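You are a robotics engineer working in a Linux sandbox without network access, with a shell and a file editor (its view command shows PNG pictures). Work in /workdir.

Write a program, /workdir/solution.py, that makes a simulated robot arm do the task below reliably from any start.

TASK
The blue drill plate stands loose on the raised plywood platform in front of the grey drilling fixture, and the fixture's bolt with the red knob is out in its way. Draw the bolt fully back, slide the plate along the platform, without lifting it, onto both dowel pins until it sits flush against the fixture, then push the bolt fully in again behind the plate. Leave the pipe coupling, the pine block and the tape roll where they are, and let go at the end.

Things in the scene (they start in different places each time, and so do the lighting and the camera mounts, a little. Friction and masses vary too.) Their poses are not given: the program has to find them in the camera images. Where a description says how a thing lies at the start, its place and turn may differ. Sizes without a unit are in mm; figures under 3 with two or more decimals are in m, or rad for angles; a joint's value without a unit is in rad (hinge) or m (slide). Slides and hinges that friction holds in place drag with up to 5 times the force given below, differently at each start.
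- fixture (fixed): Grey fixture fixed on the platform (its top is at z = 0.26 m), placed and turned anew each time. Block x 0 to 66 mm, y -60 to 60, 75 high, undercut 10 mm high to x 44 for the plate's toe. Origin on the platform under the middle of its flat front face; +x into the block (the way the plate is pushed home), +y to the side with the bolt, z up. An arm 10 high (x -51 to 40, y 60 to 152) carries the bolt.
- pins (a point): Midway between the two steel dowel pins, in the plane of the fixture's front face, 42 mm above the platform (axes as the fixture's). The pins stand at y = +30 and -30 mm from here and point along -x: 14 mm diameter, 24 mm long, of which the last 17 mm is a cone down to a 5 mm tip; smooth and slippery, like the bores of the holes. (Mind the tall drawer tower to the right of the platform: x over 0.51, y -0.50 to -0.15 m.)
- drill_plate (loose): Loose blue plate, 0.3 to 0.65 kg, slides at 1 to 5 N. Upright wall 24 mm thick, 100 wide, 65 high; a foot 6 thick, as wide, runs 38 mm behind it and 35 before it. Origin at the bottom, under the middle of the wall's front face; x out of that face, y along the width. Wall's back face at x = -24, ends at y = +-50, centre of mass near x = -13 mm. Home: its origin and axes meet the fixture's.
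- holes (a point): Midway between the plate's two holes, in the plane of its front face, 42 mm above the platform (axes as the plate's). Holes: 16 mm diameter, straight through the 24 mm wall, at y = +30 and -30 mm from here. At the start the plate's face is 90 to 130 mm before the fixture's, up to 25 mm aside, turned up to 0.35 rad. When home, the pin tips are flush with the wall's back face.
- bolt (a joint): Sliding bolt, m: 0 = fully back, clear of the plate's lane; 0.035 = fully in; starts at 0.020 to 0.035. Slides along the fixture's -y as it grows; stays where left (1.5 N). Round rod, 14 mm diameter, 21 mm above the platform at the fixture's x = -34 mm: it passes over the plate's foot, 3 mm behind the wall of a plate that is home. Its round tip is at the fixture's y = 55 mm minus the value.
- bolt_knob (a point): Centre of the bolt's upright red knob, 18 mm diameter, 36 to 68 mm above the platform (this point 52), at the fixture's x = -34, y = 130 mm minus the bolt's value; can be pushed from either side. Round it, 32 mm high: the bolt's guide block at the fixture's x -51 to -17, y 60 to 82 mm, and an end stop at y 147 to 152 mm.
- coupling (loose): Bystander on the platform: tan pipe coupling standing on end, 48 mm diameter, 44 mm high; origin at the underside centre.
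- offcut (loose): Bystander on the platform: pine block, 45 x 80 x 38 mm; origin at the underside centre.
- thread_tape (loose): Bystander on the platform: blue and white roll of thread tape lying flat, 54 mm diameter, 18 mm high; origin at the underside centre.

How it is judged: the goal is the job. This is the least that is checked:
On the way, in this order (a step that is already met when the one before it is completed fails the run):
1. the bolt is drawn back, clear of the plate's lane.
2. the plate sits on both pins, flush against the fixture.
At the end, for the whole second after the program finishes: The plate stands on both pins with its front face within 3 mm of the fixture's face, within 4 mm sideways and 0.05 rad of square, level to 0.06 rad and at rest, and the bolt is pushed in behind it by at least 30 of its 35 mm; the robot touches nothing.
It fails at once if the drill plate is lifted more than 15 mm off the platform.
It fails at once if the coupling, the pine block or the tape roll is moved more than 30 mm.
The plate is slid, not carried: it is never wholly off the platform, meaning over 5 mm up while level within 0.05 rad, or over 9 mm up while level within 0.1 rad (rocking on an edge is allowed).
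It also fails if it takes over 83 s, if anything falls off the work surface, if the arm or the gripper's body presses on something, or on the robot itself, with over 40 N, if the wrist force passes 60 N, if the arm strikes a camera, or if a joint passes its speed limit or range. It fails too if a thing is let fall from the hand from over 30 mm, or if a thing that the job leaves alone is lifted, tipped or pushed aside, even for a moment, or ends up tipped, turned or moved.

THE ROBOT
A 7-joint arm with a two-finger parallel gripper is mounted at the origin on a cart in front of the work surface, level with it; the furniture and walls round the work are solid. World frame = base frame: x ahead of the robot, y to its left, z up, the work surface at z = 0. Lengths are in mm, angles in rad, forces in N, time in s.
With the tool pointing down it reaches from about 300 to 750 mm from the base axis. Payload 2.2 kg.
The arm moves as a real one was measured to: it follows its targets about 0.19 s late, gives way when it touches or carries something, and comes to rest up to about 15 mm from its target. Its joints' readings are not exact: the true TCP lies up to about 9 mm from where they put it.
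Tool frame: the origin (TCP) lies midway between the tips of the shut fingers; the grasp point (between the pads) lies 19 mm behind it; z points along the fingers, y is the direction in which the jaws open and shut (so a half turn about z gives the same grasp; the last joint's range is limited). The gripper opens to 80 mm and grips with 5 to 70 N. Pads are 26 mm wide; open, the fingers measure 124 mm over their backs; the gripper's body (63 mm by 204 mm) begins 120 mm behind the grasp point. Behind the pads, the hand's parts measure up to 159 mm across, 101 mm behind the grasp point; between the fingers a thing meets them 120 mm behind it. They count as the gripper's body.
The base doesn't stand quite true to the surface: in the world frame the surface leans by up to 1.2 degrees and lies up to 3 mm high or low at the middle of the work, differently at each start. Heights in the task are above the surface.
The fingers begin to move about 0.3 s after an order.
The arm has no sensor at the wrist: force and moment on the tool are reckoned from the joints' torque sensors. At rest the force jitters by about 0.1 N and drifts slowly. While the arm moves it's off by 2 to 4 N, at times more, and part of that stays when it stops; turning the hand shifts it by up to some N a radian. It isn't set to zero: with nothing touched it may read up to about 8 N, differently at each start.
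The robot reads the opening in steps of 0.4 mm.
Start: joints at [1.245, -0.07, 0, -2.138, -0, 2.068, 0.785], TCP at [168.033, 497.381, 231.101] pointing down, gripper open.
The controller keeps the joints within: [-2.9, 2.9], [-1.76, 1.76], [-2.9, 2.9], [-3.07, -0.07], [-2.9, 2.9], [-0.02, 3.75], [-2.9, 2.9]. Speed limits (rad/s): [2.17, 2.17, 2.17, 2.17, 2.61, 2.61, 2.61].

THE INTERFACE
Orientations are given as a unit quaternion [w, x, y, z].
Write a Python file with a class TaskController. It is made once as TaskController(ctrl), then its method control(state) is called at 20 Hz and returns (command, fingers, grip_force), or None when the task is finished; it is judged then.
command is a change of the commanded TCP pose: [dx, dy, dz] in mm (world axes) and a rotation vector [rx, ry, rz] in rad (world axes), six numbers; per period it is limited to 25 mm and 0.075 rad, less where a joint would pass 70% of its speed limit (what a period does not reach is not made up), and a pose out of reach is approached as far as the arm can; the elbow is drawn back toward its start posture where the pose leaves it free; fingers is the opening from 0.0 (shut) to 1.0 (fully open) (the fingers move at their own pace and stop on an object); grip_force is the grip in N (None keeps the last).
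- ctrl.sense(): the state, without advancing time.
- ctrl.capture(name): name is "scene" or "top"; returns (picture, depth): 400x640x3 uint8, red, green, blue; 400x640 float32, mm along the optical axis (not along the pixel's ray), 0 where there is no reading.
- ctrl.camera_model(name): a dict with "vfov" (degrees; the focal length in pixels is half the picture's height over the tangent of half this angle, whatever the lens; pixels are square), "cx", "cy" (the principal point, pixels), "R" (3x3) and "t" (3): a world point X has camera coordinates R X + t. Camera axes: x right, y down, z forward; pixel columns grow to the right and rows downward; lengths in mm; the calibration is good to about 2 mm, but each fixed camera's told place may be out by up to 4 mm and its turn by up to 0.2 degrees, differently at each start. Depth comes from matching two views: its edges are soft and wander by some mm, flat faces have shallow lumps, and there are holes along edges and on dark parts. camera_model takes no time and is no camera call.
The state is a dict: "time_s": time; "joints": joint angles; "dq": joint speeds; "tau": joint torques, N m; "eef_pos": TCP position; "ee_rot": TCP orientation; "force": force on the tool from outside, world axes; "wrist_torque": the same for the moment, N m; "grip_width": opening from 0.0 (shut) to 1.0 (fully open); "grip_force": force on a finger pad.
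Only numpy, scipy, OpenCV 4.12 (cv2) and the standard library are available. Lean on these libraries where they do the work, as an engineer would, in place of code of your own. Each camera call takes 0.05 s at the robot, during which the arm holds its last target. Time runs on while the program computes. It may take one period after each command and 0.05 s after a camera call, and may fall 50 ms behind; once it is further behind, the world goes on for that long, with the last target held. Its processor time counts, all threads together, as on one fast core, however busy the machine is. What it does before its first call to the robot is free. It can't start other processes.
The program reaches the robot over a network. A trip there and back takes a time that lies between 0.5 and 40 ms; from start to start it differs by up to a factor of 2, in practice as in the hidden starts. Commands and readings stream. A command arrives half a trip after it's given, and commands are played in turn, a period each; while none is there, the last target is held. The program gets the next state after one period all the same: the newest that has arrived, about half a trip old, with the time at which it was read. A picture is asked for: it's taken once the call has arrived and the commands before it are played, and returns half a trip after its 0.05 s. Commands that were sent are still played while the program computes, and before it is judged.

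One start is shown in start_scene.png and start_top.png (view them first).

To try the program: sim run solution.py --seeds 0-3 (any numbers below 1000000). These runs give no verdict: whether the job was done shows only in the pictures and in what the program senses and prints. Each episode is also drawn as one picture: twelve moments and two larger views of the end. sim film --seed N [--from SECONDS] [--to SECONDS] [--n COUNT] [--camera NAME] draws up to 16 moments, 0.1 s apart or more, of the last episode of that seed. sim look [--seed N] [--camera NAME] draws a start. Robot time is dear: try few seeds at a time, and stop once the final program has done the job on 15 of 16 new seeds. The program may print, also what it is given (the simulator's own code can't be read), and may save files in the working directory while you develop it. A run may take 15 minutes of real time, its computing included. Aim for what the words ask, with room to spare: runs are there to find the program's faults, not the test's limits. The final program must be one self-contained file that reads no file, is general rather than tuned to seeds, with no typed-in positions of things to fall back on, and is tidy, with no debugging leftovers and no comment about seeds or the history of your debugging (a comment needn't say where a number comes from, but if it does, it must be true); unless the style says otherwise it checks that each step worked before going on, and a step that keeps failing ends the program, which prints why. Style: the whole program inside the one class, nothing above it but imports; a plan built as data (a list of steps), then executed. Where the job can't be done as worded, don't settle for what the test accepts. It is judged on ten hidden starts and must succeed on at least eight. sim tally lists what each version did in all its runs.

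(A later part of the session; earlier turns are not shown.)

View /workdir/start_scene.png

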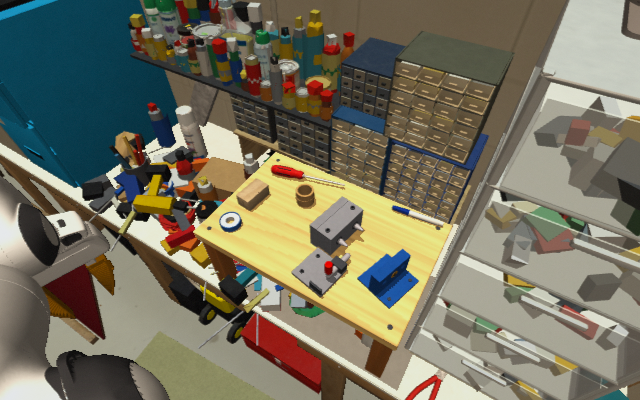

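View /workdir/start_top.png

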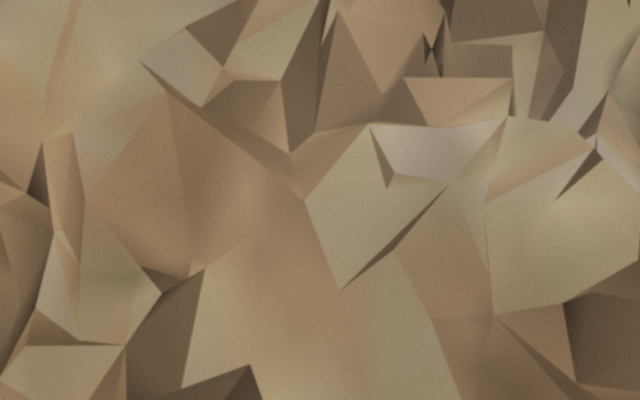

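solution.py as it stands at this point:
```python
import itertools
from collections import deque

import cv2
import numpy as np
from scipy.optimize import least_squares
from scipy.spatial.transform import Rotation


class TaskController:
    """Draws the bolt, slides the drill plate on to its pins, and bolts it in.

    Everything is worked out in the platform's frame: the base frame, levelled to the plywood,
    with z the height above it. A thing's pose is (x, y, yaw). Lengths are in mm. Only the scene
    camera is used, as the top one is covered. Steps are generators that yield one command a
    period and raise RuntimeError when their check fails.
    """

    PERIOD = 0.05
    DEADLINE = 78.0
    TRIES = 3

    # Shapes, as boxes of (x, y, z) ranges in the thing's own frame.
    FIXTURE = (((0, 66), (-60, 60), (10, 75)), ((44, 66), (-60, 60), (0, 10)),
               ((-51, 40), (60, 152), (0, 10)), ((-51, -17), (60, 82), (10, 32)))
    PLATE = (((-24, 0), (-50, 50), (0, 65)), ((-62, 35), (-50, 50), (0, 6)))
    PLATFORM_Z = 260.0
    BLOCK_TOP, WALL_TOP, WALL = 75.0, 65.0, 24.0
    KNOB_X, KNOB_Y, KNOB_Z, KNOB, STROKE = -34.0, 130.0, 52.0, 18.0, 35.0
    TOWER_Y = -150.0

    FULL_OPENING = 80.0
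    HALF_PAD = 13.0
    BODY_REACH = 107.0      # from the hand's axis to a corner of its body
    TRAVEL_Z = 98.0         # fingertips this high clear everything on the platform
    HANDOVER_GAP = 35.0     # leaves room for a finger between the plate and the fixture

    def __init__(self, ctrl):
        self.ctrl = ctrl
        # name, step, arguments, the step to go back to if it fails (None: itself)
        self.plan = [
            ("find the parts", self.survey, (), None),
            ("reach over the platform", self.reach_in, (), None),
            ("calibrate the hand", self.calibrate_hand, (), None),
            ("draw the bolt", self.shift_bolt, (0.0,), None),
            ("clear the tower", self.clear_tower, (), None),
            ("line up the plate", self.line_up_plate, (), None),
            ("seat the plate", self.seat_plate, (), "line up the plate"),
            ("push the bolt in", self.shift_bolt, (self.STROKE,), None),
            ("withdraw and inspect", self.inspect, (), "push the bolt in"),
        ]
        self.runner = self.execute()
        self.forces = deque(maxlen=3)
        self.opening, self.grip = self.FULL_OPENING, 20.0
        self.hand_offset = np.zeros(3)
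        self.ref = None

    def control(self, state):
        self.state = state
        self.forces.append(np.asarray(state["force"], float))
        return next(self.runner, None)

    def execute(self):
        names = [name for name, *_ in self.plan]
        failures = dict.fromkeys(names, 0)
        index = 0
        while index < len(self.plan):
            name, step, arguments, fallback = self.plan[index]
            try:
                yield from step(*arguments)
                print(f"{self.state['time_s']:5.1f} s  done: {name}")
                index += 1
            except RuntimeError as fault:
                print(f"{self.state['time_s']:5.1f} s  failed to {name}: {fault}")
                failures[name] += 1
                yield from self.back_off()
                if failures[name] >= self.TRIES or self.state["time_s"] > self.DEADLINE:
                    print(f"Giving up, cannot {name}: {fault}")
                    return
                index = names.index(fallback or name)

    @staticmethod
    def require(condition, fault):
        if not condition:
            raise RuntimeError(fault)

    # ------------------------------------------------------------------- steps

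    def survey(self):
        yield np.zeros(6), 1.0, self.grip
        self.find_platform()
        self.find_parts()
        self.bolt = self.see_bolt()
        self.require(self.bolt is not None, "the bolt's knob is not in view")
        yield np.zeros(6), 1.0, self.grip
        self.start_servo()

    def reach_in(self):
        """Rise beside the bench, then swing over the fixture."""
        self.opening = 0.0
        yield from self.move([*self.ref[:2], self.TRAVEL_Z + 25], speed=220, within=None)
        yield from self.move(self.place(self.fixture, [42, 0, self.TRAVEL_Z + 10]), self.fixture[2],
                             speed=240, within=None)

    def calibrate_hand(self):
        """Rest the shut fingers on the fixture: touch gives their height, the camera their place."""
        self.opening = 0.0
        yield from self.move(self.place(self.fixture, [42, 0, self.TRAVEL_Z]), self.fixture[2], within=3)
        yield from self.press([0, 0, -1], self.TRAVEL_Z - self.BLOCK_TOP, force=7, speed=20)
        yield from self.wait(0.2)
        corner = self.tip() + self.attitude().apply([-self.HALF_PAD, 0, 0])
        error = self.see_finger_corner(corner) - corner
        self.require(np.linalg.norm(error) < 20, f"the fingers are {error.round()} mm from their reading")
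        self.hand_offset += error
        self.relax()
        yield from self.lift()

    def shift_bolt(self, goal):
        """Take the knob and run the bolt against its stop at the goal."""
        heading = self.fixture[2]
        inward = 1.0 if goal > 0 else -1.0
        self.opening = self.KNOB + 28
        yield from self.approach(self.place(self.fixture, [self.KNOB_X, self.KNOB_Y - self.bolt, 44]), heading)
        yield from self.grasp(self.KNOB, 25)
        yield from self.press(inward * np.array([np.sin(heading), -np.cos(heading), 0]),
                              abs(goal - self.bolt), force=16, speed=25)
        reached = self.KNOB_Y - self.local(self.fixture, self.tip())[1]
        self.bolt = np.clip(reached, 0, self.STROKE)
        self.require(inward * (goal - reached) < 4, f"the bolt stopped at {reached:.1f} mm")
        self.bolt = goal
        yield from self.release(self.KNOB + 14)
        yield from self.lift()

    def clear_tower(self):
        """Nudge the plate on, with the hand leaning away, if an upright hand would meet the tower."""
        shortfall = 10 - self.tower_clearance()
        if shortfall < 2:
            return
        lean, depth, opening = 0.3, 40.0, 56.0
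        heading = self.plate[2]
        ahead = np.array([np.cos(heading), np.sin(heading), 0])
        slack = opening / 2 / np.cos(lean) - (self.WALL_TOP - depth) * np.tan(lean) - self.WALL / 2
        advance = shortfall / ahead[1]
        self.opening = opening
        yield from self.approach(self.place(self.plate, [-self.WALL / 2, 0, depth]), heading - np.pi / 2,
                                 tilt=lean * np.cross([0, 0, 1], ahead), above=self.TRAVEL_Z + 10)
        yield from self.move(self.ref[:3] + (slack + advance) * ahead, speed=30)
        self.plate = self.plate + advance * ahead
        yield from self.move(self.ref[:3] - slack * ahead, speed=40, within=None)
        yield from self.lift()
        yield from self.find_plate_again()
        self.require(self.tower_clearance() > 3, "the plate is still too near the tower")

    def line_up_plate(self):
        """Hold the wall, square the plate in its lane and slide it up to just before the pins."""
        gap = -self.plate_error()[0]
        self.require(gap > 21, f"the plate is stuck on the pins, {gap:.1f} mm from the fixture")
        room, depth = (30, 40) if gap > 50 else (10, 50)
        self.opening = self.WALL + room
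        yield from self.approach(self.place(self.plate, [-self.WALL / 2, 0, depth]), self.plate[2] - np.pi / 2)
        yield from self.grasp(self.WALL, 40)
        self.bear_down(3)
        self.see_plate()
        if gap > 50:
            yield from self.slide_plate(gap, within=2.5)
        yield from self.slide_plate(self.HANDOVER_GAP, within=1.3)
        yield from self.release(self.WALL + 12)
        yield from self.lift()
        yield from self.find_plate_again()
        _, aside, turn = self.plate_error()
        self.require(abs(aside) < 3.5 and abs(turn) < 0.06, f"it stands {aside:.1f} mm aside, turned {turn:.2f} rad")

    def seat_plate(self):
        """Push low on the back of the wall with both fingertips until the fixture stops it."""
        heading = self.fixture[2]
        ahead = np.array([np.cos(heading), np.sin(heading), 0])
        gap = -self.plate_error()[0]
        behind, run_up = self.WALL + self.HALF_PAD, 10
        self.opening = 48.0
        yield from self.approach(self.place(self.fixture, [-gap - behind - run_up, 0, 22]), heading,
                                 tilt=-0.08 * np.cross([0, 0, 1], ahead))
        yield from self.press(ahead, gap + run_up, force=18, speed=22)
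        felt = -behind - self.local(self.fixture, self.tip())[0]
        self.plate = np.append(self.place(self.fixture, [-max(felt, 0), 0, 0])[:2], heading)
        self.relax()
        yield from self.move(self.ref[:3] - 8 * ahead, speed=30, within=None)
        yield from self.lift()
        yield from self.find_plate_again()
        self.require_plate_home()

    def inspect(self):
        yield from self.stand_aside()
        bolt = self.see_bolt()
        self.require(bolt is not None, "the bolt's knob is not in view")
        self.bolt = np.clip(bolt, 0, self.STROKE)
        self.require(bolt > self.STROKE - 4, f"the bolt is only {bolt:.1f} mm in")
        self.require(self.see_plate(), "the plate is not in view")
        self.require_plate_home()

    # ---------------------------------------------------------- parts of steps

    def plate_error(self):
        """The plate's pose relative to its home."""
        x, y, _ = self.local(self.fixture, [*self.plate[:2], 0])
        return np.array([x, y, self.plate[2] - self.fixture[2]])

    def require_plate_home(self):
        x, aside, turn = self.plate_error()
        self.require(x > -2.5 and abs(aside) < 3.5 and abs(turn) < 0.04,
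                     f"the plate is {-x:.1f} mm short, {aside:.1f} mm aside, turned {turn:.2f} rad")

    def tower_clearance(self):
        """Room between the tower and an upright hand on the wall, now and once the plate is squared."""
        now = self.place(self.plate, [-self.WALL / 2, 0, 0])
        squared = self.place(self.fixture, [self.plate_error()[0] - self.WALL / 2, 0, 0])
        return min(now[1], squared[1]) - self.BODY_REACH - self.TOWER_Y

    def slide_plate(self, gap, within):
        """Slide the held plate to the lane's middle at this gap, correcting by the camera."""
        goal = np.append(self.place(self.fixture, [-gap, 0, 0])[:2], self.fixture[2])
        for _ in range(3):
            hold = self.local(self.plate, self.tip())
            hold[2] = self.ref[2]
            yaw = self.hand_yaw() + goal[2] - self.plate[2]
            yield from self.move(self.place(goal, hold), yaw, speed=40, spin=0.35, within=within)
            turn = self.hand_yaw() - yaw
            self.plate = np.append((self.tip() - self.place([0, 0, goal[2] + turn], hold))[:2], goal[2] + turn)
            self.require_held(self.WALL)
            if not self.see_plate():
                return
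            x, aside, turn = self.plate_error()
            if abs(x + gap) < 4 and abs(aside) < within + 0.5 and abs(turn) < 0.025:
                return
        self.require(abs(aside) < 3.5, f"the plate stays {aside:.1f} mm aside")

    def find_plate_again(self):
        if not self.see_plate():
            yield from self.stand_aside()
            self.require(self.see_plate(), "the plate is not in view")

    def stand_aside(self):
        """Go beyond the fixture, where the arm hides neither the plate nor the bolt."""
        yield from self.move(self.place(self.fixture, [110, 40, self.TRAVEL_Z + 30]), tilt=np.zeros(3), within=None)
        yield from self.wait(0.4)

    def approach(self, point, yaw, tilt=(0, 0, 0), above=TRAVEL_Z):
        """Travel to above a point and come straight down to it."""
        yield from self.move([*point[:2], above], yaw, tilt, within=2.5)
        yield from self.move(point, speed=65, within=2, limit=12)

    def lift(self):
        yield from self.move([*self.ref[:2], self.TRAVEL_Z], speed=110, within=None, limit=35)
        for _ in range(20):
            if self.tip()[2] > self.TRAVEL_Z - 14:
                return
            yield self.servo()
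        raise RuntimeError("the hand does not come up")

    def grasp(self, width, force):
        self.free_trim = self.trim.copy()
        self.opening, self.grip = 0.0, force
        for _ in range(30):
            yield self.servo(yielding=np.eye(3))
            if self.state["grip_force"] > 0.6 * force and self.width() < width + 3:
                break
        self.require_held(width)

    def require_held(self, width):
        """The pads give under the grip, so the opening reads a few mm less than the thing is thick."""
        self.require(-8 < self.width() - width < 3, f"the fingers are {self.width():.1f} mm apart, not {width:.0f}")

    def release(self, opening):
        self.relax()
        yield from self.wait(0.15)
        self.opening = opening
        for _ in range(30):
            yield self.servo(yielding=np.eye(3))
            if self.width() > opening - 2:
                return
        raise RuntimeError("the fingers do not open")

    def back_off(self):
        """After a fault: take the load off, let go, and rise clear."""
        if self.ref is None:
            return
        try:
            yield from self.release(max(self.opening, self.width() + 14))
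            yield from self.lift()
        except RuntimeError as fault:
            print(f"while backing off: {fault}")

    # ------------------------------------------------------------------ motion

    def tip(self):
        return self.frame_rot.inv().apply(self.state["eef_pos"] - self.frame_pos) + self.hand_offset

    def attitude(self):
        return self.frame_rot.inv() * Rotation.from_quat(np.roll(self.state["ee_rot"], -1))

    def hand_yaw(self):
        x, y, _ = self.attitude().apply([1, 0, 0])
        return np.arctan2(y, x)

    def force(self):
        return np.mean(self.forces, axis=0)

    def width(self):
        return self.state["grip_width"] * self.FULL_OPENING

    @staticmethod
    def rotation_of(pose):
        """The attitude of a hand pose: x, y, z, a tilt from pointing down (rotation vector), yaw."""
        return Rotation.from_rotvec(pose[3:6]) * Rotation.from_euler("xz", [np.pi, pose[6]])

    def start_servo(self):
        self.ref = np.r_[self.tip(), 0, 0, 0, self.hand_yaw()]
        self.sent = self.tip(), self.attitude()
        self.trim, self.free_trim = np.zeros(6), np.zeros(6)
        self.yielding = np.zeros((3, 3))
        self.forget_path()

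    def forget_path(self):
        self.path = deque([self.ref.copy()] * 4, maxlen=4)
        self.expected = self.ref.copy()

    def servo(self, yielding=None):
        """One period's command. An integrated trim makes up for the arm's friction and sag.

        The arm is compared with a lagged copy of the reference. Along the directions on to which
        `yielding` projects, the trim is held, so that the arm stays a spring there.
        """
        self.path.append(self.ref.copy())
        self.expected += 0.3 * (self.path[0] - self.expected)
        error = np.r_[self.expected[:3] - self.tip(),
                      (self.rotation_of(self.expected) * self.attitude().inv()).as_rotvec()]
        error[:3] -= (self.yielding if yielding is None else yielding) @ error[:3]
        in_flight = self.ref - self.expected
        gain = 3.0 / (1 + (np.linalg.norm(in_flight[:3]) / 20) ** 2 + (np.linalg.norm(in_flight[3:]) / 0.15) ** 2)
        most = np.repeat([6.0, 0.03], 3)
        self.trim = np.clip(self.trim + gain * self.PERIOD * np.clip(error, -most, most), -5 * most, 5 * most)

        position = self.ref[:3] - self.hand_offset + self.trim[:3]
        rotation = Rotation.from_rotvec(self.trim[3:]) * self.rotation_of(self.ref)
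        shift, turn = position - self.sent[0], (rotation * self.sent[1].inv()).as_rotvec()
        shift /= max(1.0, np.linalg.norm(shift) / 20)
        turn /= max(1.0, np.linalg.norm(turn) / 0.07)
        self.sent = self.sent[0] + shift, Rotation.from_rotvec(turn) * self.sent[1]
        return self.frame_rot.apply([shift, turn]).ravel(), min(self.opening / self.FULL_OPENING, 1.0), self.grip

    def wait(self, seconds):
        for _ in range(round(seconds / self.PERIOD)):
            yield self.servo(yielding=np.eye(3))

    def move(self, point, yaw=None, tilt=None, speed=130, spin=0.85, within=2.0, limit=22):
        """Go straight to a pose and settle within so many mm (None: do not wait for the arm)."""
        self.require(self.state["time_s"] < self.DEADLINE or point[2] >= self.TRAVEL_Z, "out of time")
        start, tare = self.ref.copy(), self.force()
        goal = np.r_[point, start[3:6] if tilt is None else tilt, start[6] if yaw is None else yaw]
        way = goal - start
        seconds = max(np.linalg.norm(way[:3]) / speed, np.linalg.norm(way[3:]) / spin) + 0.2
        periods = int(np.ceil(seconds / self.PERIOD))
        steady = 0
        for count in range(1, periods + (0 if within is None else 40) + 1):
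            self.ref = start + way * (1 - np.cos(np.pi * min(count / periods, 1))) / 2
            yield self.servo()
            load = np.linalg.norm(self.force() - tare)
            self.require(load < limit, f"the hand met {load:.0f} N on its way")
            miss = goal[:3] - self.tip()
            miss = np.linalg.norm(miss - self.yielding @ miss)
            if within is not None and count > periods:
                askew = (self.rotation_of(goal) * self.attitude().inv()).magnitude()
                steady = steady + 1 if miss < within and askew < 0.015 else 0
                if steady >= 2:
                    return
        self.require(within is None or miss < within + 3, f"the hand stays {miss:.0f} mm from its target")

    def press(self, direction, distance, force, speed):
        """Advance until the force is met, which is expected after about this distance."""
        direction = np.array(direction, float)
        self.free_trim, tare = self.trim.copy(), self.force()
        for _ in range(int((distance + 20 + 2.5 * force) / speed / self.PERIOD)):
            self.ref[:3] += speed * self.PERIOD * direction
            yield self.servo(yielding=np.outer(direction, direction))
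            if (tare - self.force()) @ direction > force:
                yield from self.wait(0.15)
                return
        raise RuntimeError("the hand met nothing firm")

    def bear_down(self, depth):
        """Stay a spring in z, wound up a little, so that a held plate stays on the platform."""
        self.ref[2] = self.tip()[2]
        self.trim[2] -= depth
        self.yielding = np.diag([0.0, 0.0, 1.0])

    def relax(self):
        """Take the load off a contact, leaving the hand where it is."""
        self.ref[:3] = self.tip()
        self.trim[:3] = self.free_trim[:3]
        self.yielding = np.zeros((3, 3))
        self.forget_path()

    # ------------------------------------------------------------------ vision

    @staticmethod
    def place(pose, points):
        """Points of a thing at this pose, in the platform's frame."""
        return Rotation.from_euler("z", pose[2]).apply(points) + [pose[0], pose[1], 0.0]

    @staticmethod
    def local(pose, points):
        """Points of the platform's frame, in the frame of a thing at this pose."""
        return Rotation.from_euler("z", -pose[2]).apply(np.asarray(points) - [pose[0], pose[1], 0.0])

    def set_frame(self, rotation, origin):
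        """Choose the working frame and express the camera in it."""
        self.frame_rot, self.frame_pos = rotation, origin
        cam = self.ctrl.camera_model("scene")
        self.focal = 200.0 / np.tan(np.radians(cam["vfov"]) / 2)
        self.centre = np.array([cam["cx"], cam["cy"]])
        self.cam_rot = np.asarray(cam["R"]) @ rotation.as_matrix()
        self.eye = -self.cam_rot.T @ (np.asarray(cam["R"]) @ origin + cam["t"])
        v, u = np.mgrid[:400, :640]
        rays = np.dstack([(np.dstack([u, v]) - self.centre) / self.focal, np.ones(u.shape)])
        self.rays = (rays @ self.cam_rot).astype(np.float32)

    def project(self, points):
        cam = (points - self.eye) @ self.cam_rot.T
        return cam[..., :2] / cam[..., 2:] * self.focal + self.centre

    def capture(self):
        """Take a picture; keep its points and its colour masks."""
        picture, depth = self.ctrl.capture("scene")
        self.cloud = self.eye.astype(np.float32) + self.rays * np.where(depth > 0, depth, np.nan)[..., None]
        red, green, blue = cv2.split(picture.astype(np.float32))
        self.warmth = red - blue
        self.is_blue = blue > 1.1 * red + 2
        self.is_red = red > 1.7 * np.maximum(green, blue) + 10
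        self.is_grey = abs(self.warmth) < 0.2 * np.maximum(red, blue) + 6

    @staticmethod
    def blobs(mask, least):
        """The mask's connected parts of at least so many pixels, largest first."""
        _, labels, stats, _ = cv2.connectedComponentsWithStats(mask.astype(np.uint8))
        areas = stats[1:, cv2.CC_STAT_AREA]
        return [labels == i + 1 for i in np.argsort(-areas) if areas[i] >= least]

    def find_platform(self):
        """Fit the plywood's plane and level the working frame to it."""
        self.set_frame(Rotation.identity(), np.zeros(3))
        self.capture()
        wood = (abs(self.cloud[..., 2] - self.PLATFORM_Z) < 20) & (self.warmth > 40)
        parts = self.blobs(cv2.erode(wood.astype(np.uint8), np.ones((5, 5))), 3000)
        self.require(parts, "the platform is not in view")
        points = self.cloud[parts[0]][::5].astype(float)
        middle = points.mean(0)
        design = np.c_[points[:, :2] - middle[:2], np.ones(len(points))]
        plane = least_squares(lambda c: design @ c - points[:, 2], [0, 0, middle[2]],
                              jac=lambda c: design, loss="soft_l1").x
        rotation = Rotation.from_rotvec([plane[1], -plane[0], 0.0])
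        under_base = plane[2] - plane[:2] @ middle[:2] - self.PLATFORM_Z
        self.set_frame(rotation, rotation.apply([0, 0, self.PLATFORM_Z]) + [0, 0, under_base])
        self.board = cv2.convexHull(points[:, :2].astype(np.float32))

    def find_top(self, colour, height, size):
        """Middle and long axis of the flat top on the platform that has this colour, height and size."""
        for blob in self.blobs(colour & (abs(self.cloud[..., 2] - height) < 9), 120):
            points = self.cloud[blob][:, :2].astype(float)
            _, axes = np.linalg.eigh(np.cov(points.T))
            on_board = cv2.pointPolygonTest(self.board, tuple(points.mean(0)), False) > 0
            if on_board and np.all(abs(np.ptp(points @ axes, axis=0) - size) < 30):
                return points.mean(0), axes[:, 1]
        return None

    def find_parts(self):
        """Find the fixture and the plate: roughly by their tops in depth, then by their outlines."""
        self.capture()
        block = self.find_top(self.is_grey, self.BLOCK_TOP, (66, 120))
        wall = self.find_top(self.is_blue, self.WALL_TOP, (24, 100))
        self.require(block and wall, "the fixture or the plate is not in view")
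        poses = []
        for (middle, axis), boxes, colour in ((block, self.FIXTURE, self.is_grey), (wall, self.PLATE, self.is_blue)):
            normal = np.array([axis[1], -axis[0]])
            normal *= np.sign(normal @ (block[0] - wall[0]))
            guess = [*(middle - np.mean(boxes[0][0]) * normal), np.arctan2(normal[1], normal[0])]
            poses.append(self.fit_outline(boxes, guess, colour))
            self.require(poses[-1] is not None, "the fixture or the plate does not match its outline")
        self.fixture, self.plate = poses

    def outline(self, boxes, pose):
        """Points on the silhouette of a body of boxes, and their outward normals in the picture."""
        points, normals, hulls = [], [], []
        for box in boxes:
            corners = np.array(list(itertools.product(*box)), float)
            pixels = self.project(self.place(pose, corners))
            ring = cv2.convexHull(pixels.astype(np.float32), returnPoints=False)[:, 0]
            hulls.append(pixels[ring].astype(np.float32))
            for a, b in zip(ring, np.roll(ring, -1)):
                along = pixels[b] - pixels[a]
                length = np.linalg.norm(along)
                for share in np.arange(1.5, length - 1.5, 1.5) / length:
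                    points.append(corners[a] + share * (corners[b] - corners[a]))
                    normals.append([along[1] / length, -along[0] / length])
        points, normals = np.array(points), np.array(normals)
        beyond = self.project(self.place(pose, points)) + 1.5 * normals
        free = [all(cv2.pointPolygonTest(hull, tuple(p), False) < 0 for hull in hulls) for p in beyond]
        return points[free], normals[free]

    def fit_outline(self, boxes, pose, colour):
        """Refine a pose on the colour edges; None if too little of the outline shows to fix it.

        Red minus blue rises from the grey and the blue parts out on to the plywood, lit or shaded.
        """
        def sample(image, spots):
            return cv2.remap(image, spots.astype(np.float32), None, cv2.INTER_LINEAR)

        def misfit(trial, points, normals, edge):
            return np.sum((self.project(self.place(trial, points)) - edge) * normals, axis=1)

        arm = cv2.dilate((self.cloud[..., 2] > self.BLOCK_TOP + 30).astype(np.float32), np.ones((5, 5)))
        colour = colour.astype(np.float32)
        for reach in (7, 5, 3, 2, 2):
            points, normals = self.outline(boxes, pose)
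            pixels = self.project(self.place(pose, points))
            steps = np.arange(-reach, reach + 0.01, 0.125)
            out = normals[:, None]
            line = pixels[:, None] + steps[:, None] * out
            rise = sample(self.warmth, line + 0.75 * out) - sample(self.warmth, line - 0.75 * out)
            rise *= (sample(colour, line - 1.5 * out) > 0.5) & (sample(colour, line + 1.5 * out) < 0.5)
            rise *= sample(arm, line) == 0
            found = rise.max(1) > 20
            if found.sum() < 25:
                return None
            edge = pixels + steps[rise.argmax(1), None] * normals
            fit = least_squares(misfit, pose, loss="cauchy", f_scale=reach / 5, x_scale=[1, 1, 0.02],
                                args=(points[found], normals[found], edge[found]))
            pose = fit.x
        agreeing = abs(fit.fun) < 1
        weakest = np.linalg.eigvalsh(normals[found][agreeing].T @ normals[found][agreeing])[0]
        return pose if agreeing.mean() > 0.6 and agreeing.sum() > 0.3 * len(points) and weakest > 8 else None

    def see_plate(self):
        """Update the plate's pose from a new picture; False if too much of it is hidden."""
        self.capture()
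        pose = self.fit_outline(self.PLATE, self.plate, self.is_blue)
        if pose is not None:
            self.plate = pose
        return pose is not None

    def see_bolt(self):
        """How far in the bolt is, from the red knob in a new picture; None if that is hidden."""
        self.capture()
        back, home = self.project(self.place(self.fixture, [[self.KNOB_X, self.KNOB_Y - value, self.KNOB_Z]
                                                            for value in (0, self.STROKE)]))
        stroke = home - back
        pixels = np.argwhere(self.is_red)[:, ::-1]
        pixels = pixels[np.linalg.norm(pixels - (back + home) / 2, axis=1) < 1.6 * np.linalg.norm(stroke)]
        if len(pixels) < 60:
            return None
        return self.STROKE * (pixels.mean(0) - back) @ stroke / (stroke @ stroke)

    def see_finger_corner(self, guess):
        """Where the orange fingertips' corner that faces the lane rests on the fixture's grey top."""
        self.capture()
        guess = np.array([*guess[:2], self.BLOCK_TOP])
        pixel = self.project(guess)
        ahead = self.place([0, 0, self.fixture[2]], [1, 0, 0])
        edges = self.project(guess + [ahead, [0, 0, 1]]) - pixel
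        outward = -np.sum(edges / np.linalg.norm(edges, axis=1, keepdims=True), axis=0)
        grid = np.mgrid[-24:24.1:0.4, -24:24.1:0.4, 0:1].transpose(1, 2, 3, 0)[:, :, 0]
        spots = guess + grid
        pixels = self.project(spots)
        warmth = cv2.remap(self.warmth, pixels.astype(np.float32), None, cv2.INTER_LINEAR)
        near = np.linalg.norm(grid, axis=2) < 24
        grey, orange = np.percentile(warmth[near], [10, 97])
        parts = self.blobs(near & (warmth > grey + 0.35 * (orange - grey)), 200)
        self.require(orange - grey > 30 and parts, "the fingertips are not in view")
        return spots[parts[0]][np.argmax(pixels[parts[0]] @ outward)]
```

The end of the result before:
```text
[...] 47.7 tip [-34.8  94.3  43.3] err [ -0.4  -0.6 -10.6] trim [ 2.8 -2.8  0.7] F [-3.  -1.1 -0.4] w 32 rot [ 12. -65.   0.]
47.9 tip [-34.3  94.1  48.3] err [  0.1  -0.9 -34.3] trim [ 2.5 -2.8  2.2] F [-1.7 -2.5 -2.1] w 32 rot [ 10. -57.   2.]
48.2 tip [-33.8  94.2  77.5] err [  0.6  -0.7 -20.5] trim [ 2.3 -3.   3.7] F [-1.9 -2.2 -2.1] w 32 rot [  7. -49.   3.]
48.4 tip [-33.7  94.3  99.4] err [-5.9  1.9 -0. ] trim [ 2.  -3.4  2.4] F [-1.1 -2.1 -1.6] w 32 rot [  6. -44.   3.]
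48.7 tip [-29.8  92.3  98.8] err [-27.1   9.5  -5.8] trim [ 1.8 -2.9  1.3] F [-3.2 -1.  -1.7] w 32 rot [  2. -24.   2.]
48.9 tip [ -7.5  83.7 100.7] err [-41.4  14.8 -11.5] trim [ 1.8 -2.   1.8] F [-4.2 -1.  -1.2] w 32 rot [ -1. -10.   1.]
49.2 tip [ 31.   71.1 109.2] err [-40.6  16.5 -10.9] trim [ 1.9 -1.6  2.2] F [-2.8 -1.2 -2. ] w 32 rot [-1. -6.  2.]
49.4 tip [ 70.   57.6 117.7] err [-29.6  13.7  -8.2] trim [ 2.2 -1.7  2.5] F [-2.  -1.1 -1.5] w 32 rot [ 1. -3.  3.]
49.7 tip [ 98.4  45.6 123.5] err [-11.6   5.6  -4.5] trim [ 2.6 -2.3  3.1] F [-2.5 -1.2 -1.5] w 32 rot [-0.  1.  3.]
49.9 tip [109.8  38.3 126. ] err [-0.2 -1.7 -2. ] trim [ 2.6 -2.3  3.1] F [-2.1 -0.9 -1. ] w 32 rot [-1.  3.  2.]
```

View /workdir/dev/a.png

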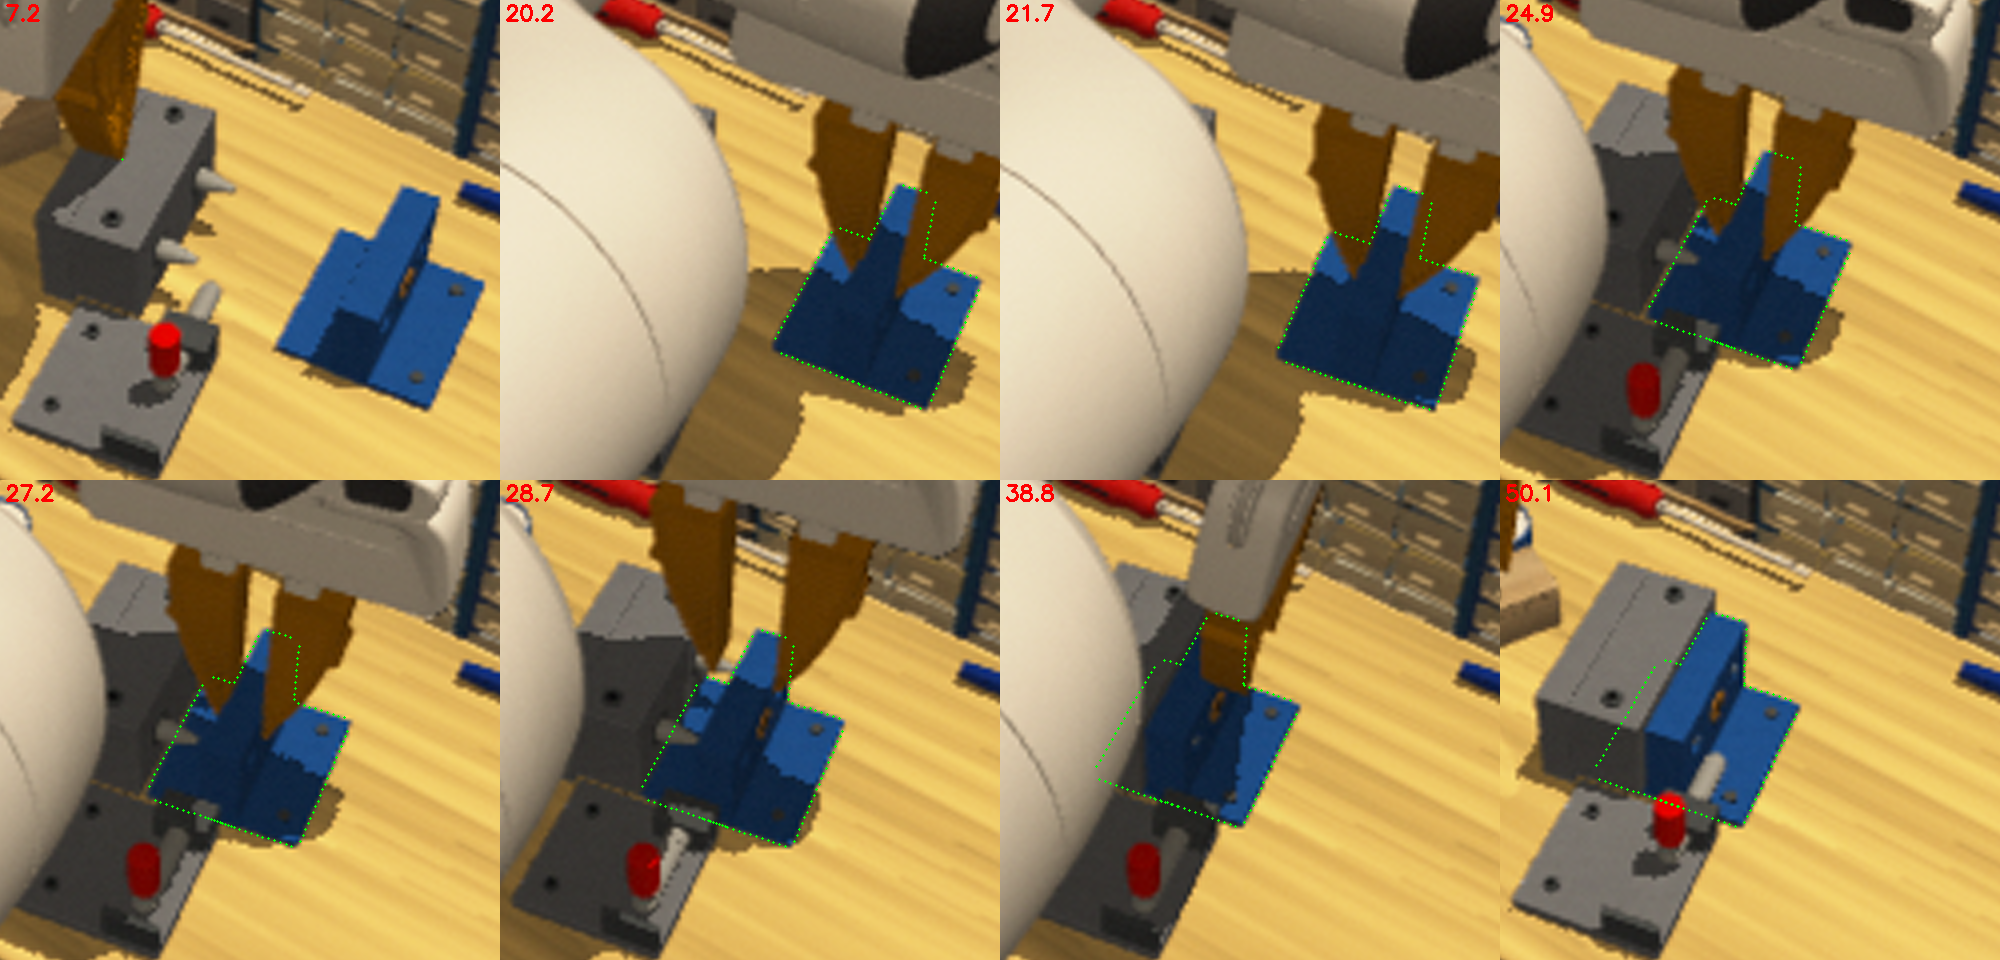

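```bash
cd /workdir; python3 - <<'E'
s=open('solution.py').read()
def R(a,b):
    global s
    assert s.count(a)==1,(a,s.count(a)); s=s.replace(a,b)
R('''        yield from self.press([0, 0, -1], self.TRAVEL_Z - self.BLOCK_TOP, force=7, speed=20)
''','''        unloaded = yield from self.press([0, 0, -1], self.TRAVEL_Z - self.BLOCK_TOP, force=7, speed=20)
''')
R('''        self.hand_offset += error
        self.relax()''','''        self.hand_offset += error
        self.relax(unloaded)''')
R('''        yield from self.press(inward * np.array([np.sin(heading), -np.cos(heading), 0]),
                              abs(goal - self.bolt), force=16, speed=25)
''','''        unloaded = yield from self.press(inward * np.array([np.sin(heading), -np.cos(heading), 0]),
                                         abs(goal - self.bolt), force=16, speed=25, guided=True)
''')
R('''        yield from self.release(self.KNOB + 14)''','''        self.relax(unloaded)
        yield from self.release(self.KNOB + 18)''')
R('''        self.require(gap > 21, f"the plate is stuck on the pins, {gap:.1f} mm from the fixture")
''','''        if gap < self.PIN - 3:      # the pins have entered the holes and guide it already
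            return
''')
R("BLOCK_TOP, WALL_TOP, WALL = 75.0, 65.0, 24.0","BLOCK_TOP, WALL_TOP, WALL, PIN = 75.0, 65.0, 24.0, 24.0")
R('''        yield from self.release(self.WALL + 12)''','''        self.relax(self.trim / 2)
        yield from self.release(self.WALL + 12)''')
R("        yield from self.press(ahead, gap","        unloaded = yield from self.press(ahead, gap")
R('''        self.relax()
        yield from self.move(self.ref[:3] - 8 * ahead, speed=30, within=None)''','''        self.relax(unloaded)
        yield from self.move(self.ref[:3] - 14 * ahead, speed=40, within=None)''')
R('''        self.free_trim = self.trim.copy()
        self.opening, self.grip''','''        self.opening, self.grip''')
R('''        self.relax()
        yield from self.wait(0.15)
''','''        yield from self.wait(0.15)
''')
R('''        try:
            yield from self.release(max''','''        self.relax(np.zeros(6))
        try:
            yield from self.release(max''')
R("self.trim, self.free_trim = np.zeros(6), np.zeros(6)","self.trim = np.zeros(6)")
R('''force, speed):
        """Advance until the force is met, which is expected after about this distance."""
        direction = np.array(direction, float)
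        self.free_trim, tare = self.trim.copy(), self.force()
''','''force, speed, guided=False):
        """Advance until the force is met, after about this distance; returns the trim from before.

        A guided hand holds something that runs on a track, and follows that track.
        """
        direction = np.array(direction, float)
        unloaded, tare = self.trim.copy(), self.force()
''')
R("yielding=np.outer(direction, direction))","yielding=np.eye(3) if guided else np.outer(direction, direction))")
R('''                yield from self.wait(0.15)
                return
''','''                yield from self.wait(0.15)
                return unloaded
''')
R("def relax(self):","def relax(self, trim):")
R("self.trim[:3] = self.free_trim[:3]","self.trim = trim")
R("gain = 3.0 / (1 + (np.linalg.norm(in_flight[:3]) / 20) ** 2","gain = 2.4 / (1 + (np.linalg.norm(in_flight[:3]) / 12) ** 2")
R("self.expected += 0.3 *","self.expected += 0.28 *")
R('''            yield self.servo()
            load =''','''            before = self.tip()
            yield self.servo()
            load =''')
R("steady = steady + 1 if miss < within and askew < 0.015 else 0","""slow = np.linalg.norm(self.tip() - before) < 10 * self.PERIOD
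                steady = steady + 1 if miss < within and askew < 0.015 and slow else 0""")
open('solution.py','w').write(s)
E
ls -tr dev/cap_*.pkl | tail -24 | awk '{print NR+5,$1}' | egrep '193676|196980|181393|203823|187058'; python3 dev/mk.py; sim run dev/dbg.py --seeds 2-4
```

```text
10 dev/cap_196980.pkl
17 dev/cap_193676.pkl
18 dev/cap_187058.pkl
22 dev/cap_181393.pkl
seed 2: stopped at 7.02 s: the program stopped with an error, or used up its computing time (7.02 s)
  peaks (forces smoothed over 0.04 s; joint_speed as a share of its limit): {'wrist_N': 11.46, 'joint_speed': 0.29}
  printed:
    Traceback (most recent call last):
      File "/workdir/dev/dbg.py", line 597, in control
        r=super().control(st)
      File "/workdir/dev/dbg.py", line 61, in control
        return next(self.runner, None)
      File "/workdir/dev/dbg.py", line 70, in execute
        yield from step(*arguments)
      File "/workdir/dev/dbg.py", line 116, in calibrate_hand
        yield from self.lift()
      File "/workdir/dev/dbg.py", line 255, in lift
        yield from self.move([*self.ref[:2], self.TRAVEL_Z], speed=110, within=None, limit=35)
      File "/workdir/dev/dbg.py", line 368, in move
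        yield self.servo()
              ~~~~~~~~~~^^
      File "/workdir/dev/dbg.py", line 342, in servo
        self.trim = np.clip(self.trim + gain * self.PERIOD * np.clip(error, -most, most), -5 * most, 5 * most)
                            ~~~~~~~~~~^~~~~~~~~~~~~~~~~~~~~~~~~~~~~~~~~~~~~~~~~~~~~~~~~~
    TypeError: unsupported operand type(s) for +: 'NoneType' and 'float'
      F [608.29  80.73   1.39] P [-105.53   11.47   -0.31] tower 8
      bolt 24.01155705186933
      0.3 s  done: find the parts
      3.9 s  done: reach over the platform
      6.7 pressed [42.88  0.36 79.9 ]
      hand [-4.8  10.8  -4.77]
seed 3: stopped at 6.34 s: the program stopped with an error, or used up its computing time (6.34 s)
  peaks (forces smoothed over 0.04 s; joint_speed as a share of its limit): {'wrist_N': 9.83, 'joint_speed': 0.34}
  printed:
    Traceback (most recent call last):
      File "/workdir/dev/dbg.py", line 597, in control
        r=super().control(st)
      File "/workdir/dev/dbg.py", line 61, in control
        return next(self.runner, None)
      File "/workdir/dev/dbg.py", line 70, in execute
        yield from step(*arguments)
      File "/workdir/dev/dbg.py", line 116, in calibrate_hand
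        yield from self.lift()
      File "/workdir/dev/dbg.py", line 255, in lift
        yield from self.move([*self.ref[:2], self.TRAVEL_Z], speed=110, within=None, limit=35)
      File "/workdir/dev/dbg.py", line 368, in move
        yield self.servo()
              ~~~~~~~~~~^^
      File "/workdir/dev/dbg.py", line 342, in servo
        self.trim = np.clip(self.trim + gain * self.PERIOD * np.clip(error, -most, most), -5 * most, 5 * most)
                            ~~~~~~~~~~^~~~~~~~~~~~~~~~~~~~~~~~~~~~~~~~~~~~~~~~~~~~~~~~~~
    TypeError: unsupported operand type(s) for +: 'NoneType' and 'float'
      F [589.92 177.1    1.61] P [-126.12   -4.04   -0.24] tower 82
      bolt 31.100594405996652
      0.3 s  done: find the parts
      3.5 s  done: reach over the platform
      6.0 pressed [43.67  0.8  82.  ]
      hand [-0.4   8.8  -6.89]
seed 4: stopped at 7.16 s: the program stopped with an error, or used up its computing time (7.16 s)
  peaks (forces smoothed over 0.04 s; joint_speed as a share of its limit): {'wrist_N': 8.1, 'joint_speed': 0.41}
  printed:
    Traceback (most recent call last):
      File "/workdir/dev/dbg.py", line 597, in control
        r=super().control(st)
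      File "/workdir/dev/dbg.py", line 61, in control
        return next(self.runner, None)
      File "/workdir/dev/dbg.py", line 70, in execute
        yield from step(*arguments)
      File "/workdir/dev/dbg.py", line 116, in calibrate_hand
        yield from self.lift()
      File "/workdir/dev/dbg.py", line 255, in lift
        yield from self.move([*self.ref[:2], self.TRAVEL_Z], speed=110, within=None, limit=35)
      File "/workdir/dev/dbg.py", line 368, in move
        yield self.servo()
              ~~~~~~~~~~^^
      File "/workdir/dev/dbg.py", line 342, in servo
        self.trim = np.clip(self.trim + gain * self.PERIOD * np.clip(error, -most, most), -5 * most, 5 * most)
                            ~~~~~~~~~~^~~~~~~~~~~~~~~~~~~~~~~~~~~~~~~~~~~~~~~~~~~~~~~~~~
    TypeError: unsupported operand type(s) for +: 'NoneType' and 'float'
      F [623.8  239.64   1.39] P [-104.2    -5.54   -0.22] tower 168
      bolt 32.74530108526515
      0.3 s  done: find the parts
      3.6 s  done: reach over the platform
      6.9 pressed [41.78 -0.07 75.13]
      hand [-9.6   5.2   0.03]
seed 2 drawn, picture: /workdir/pics/film_36_2.png
seed 3 drawn, picture: /workdir/pics/film_36_3.png
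seed 4 drawn, picture: /workdir/pics/film_36_4.png
3 run
```

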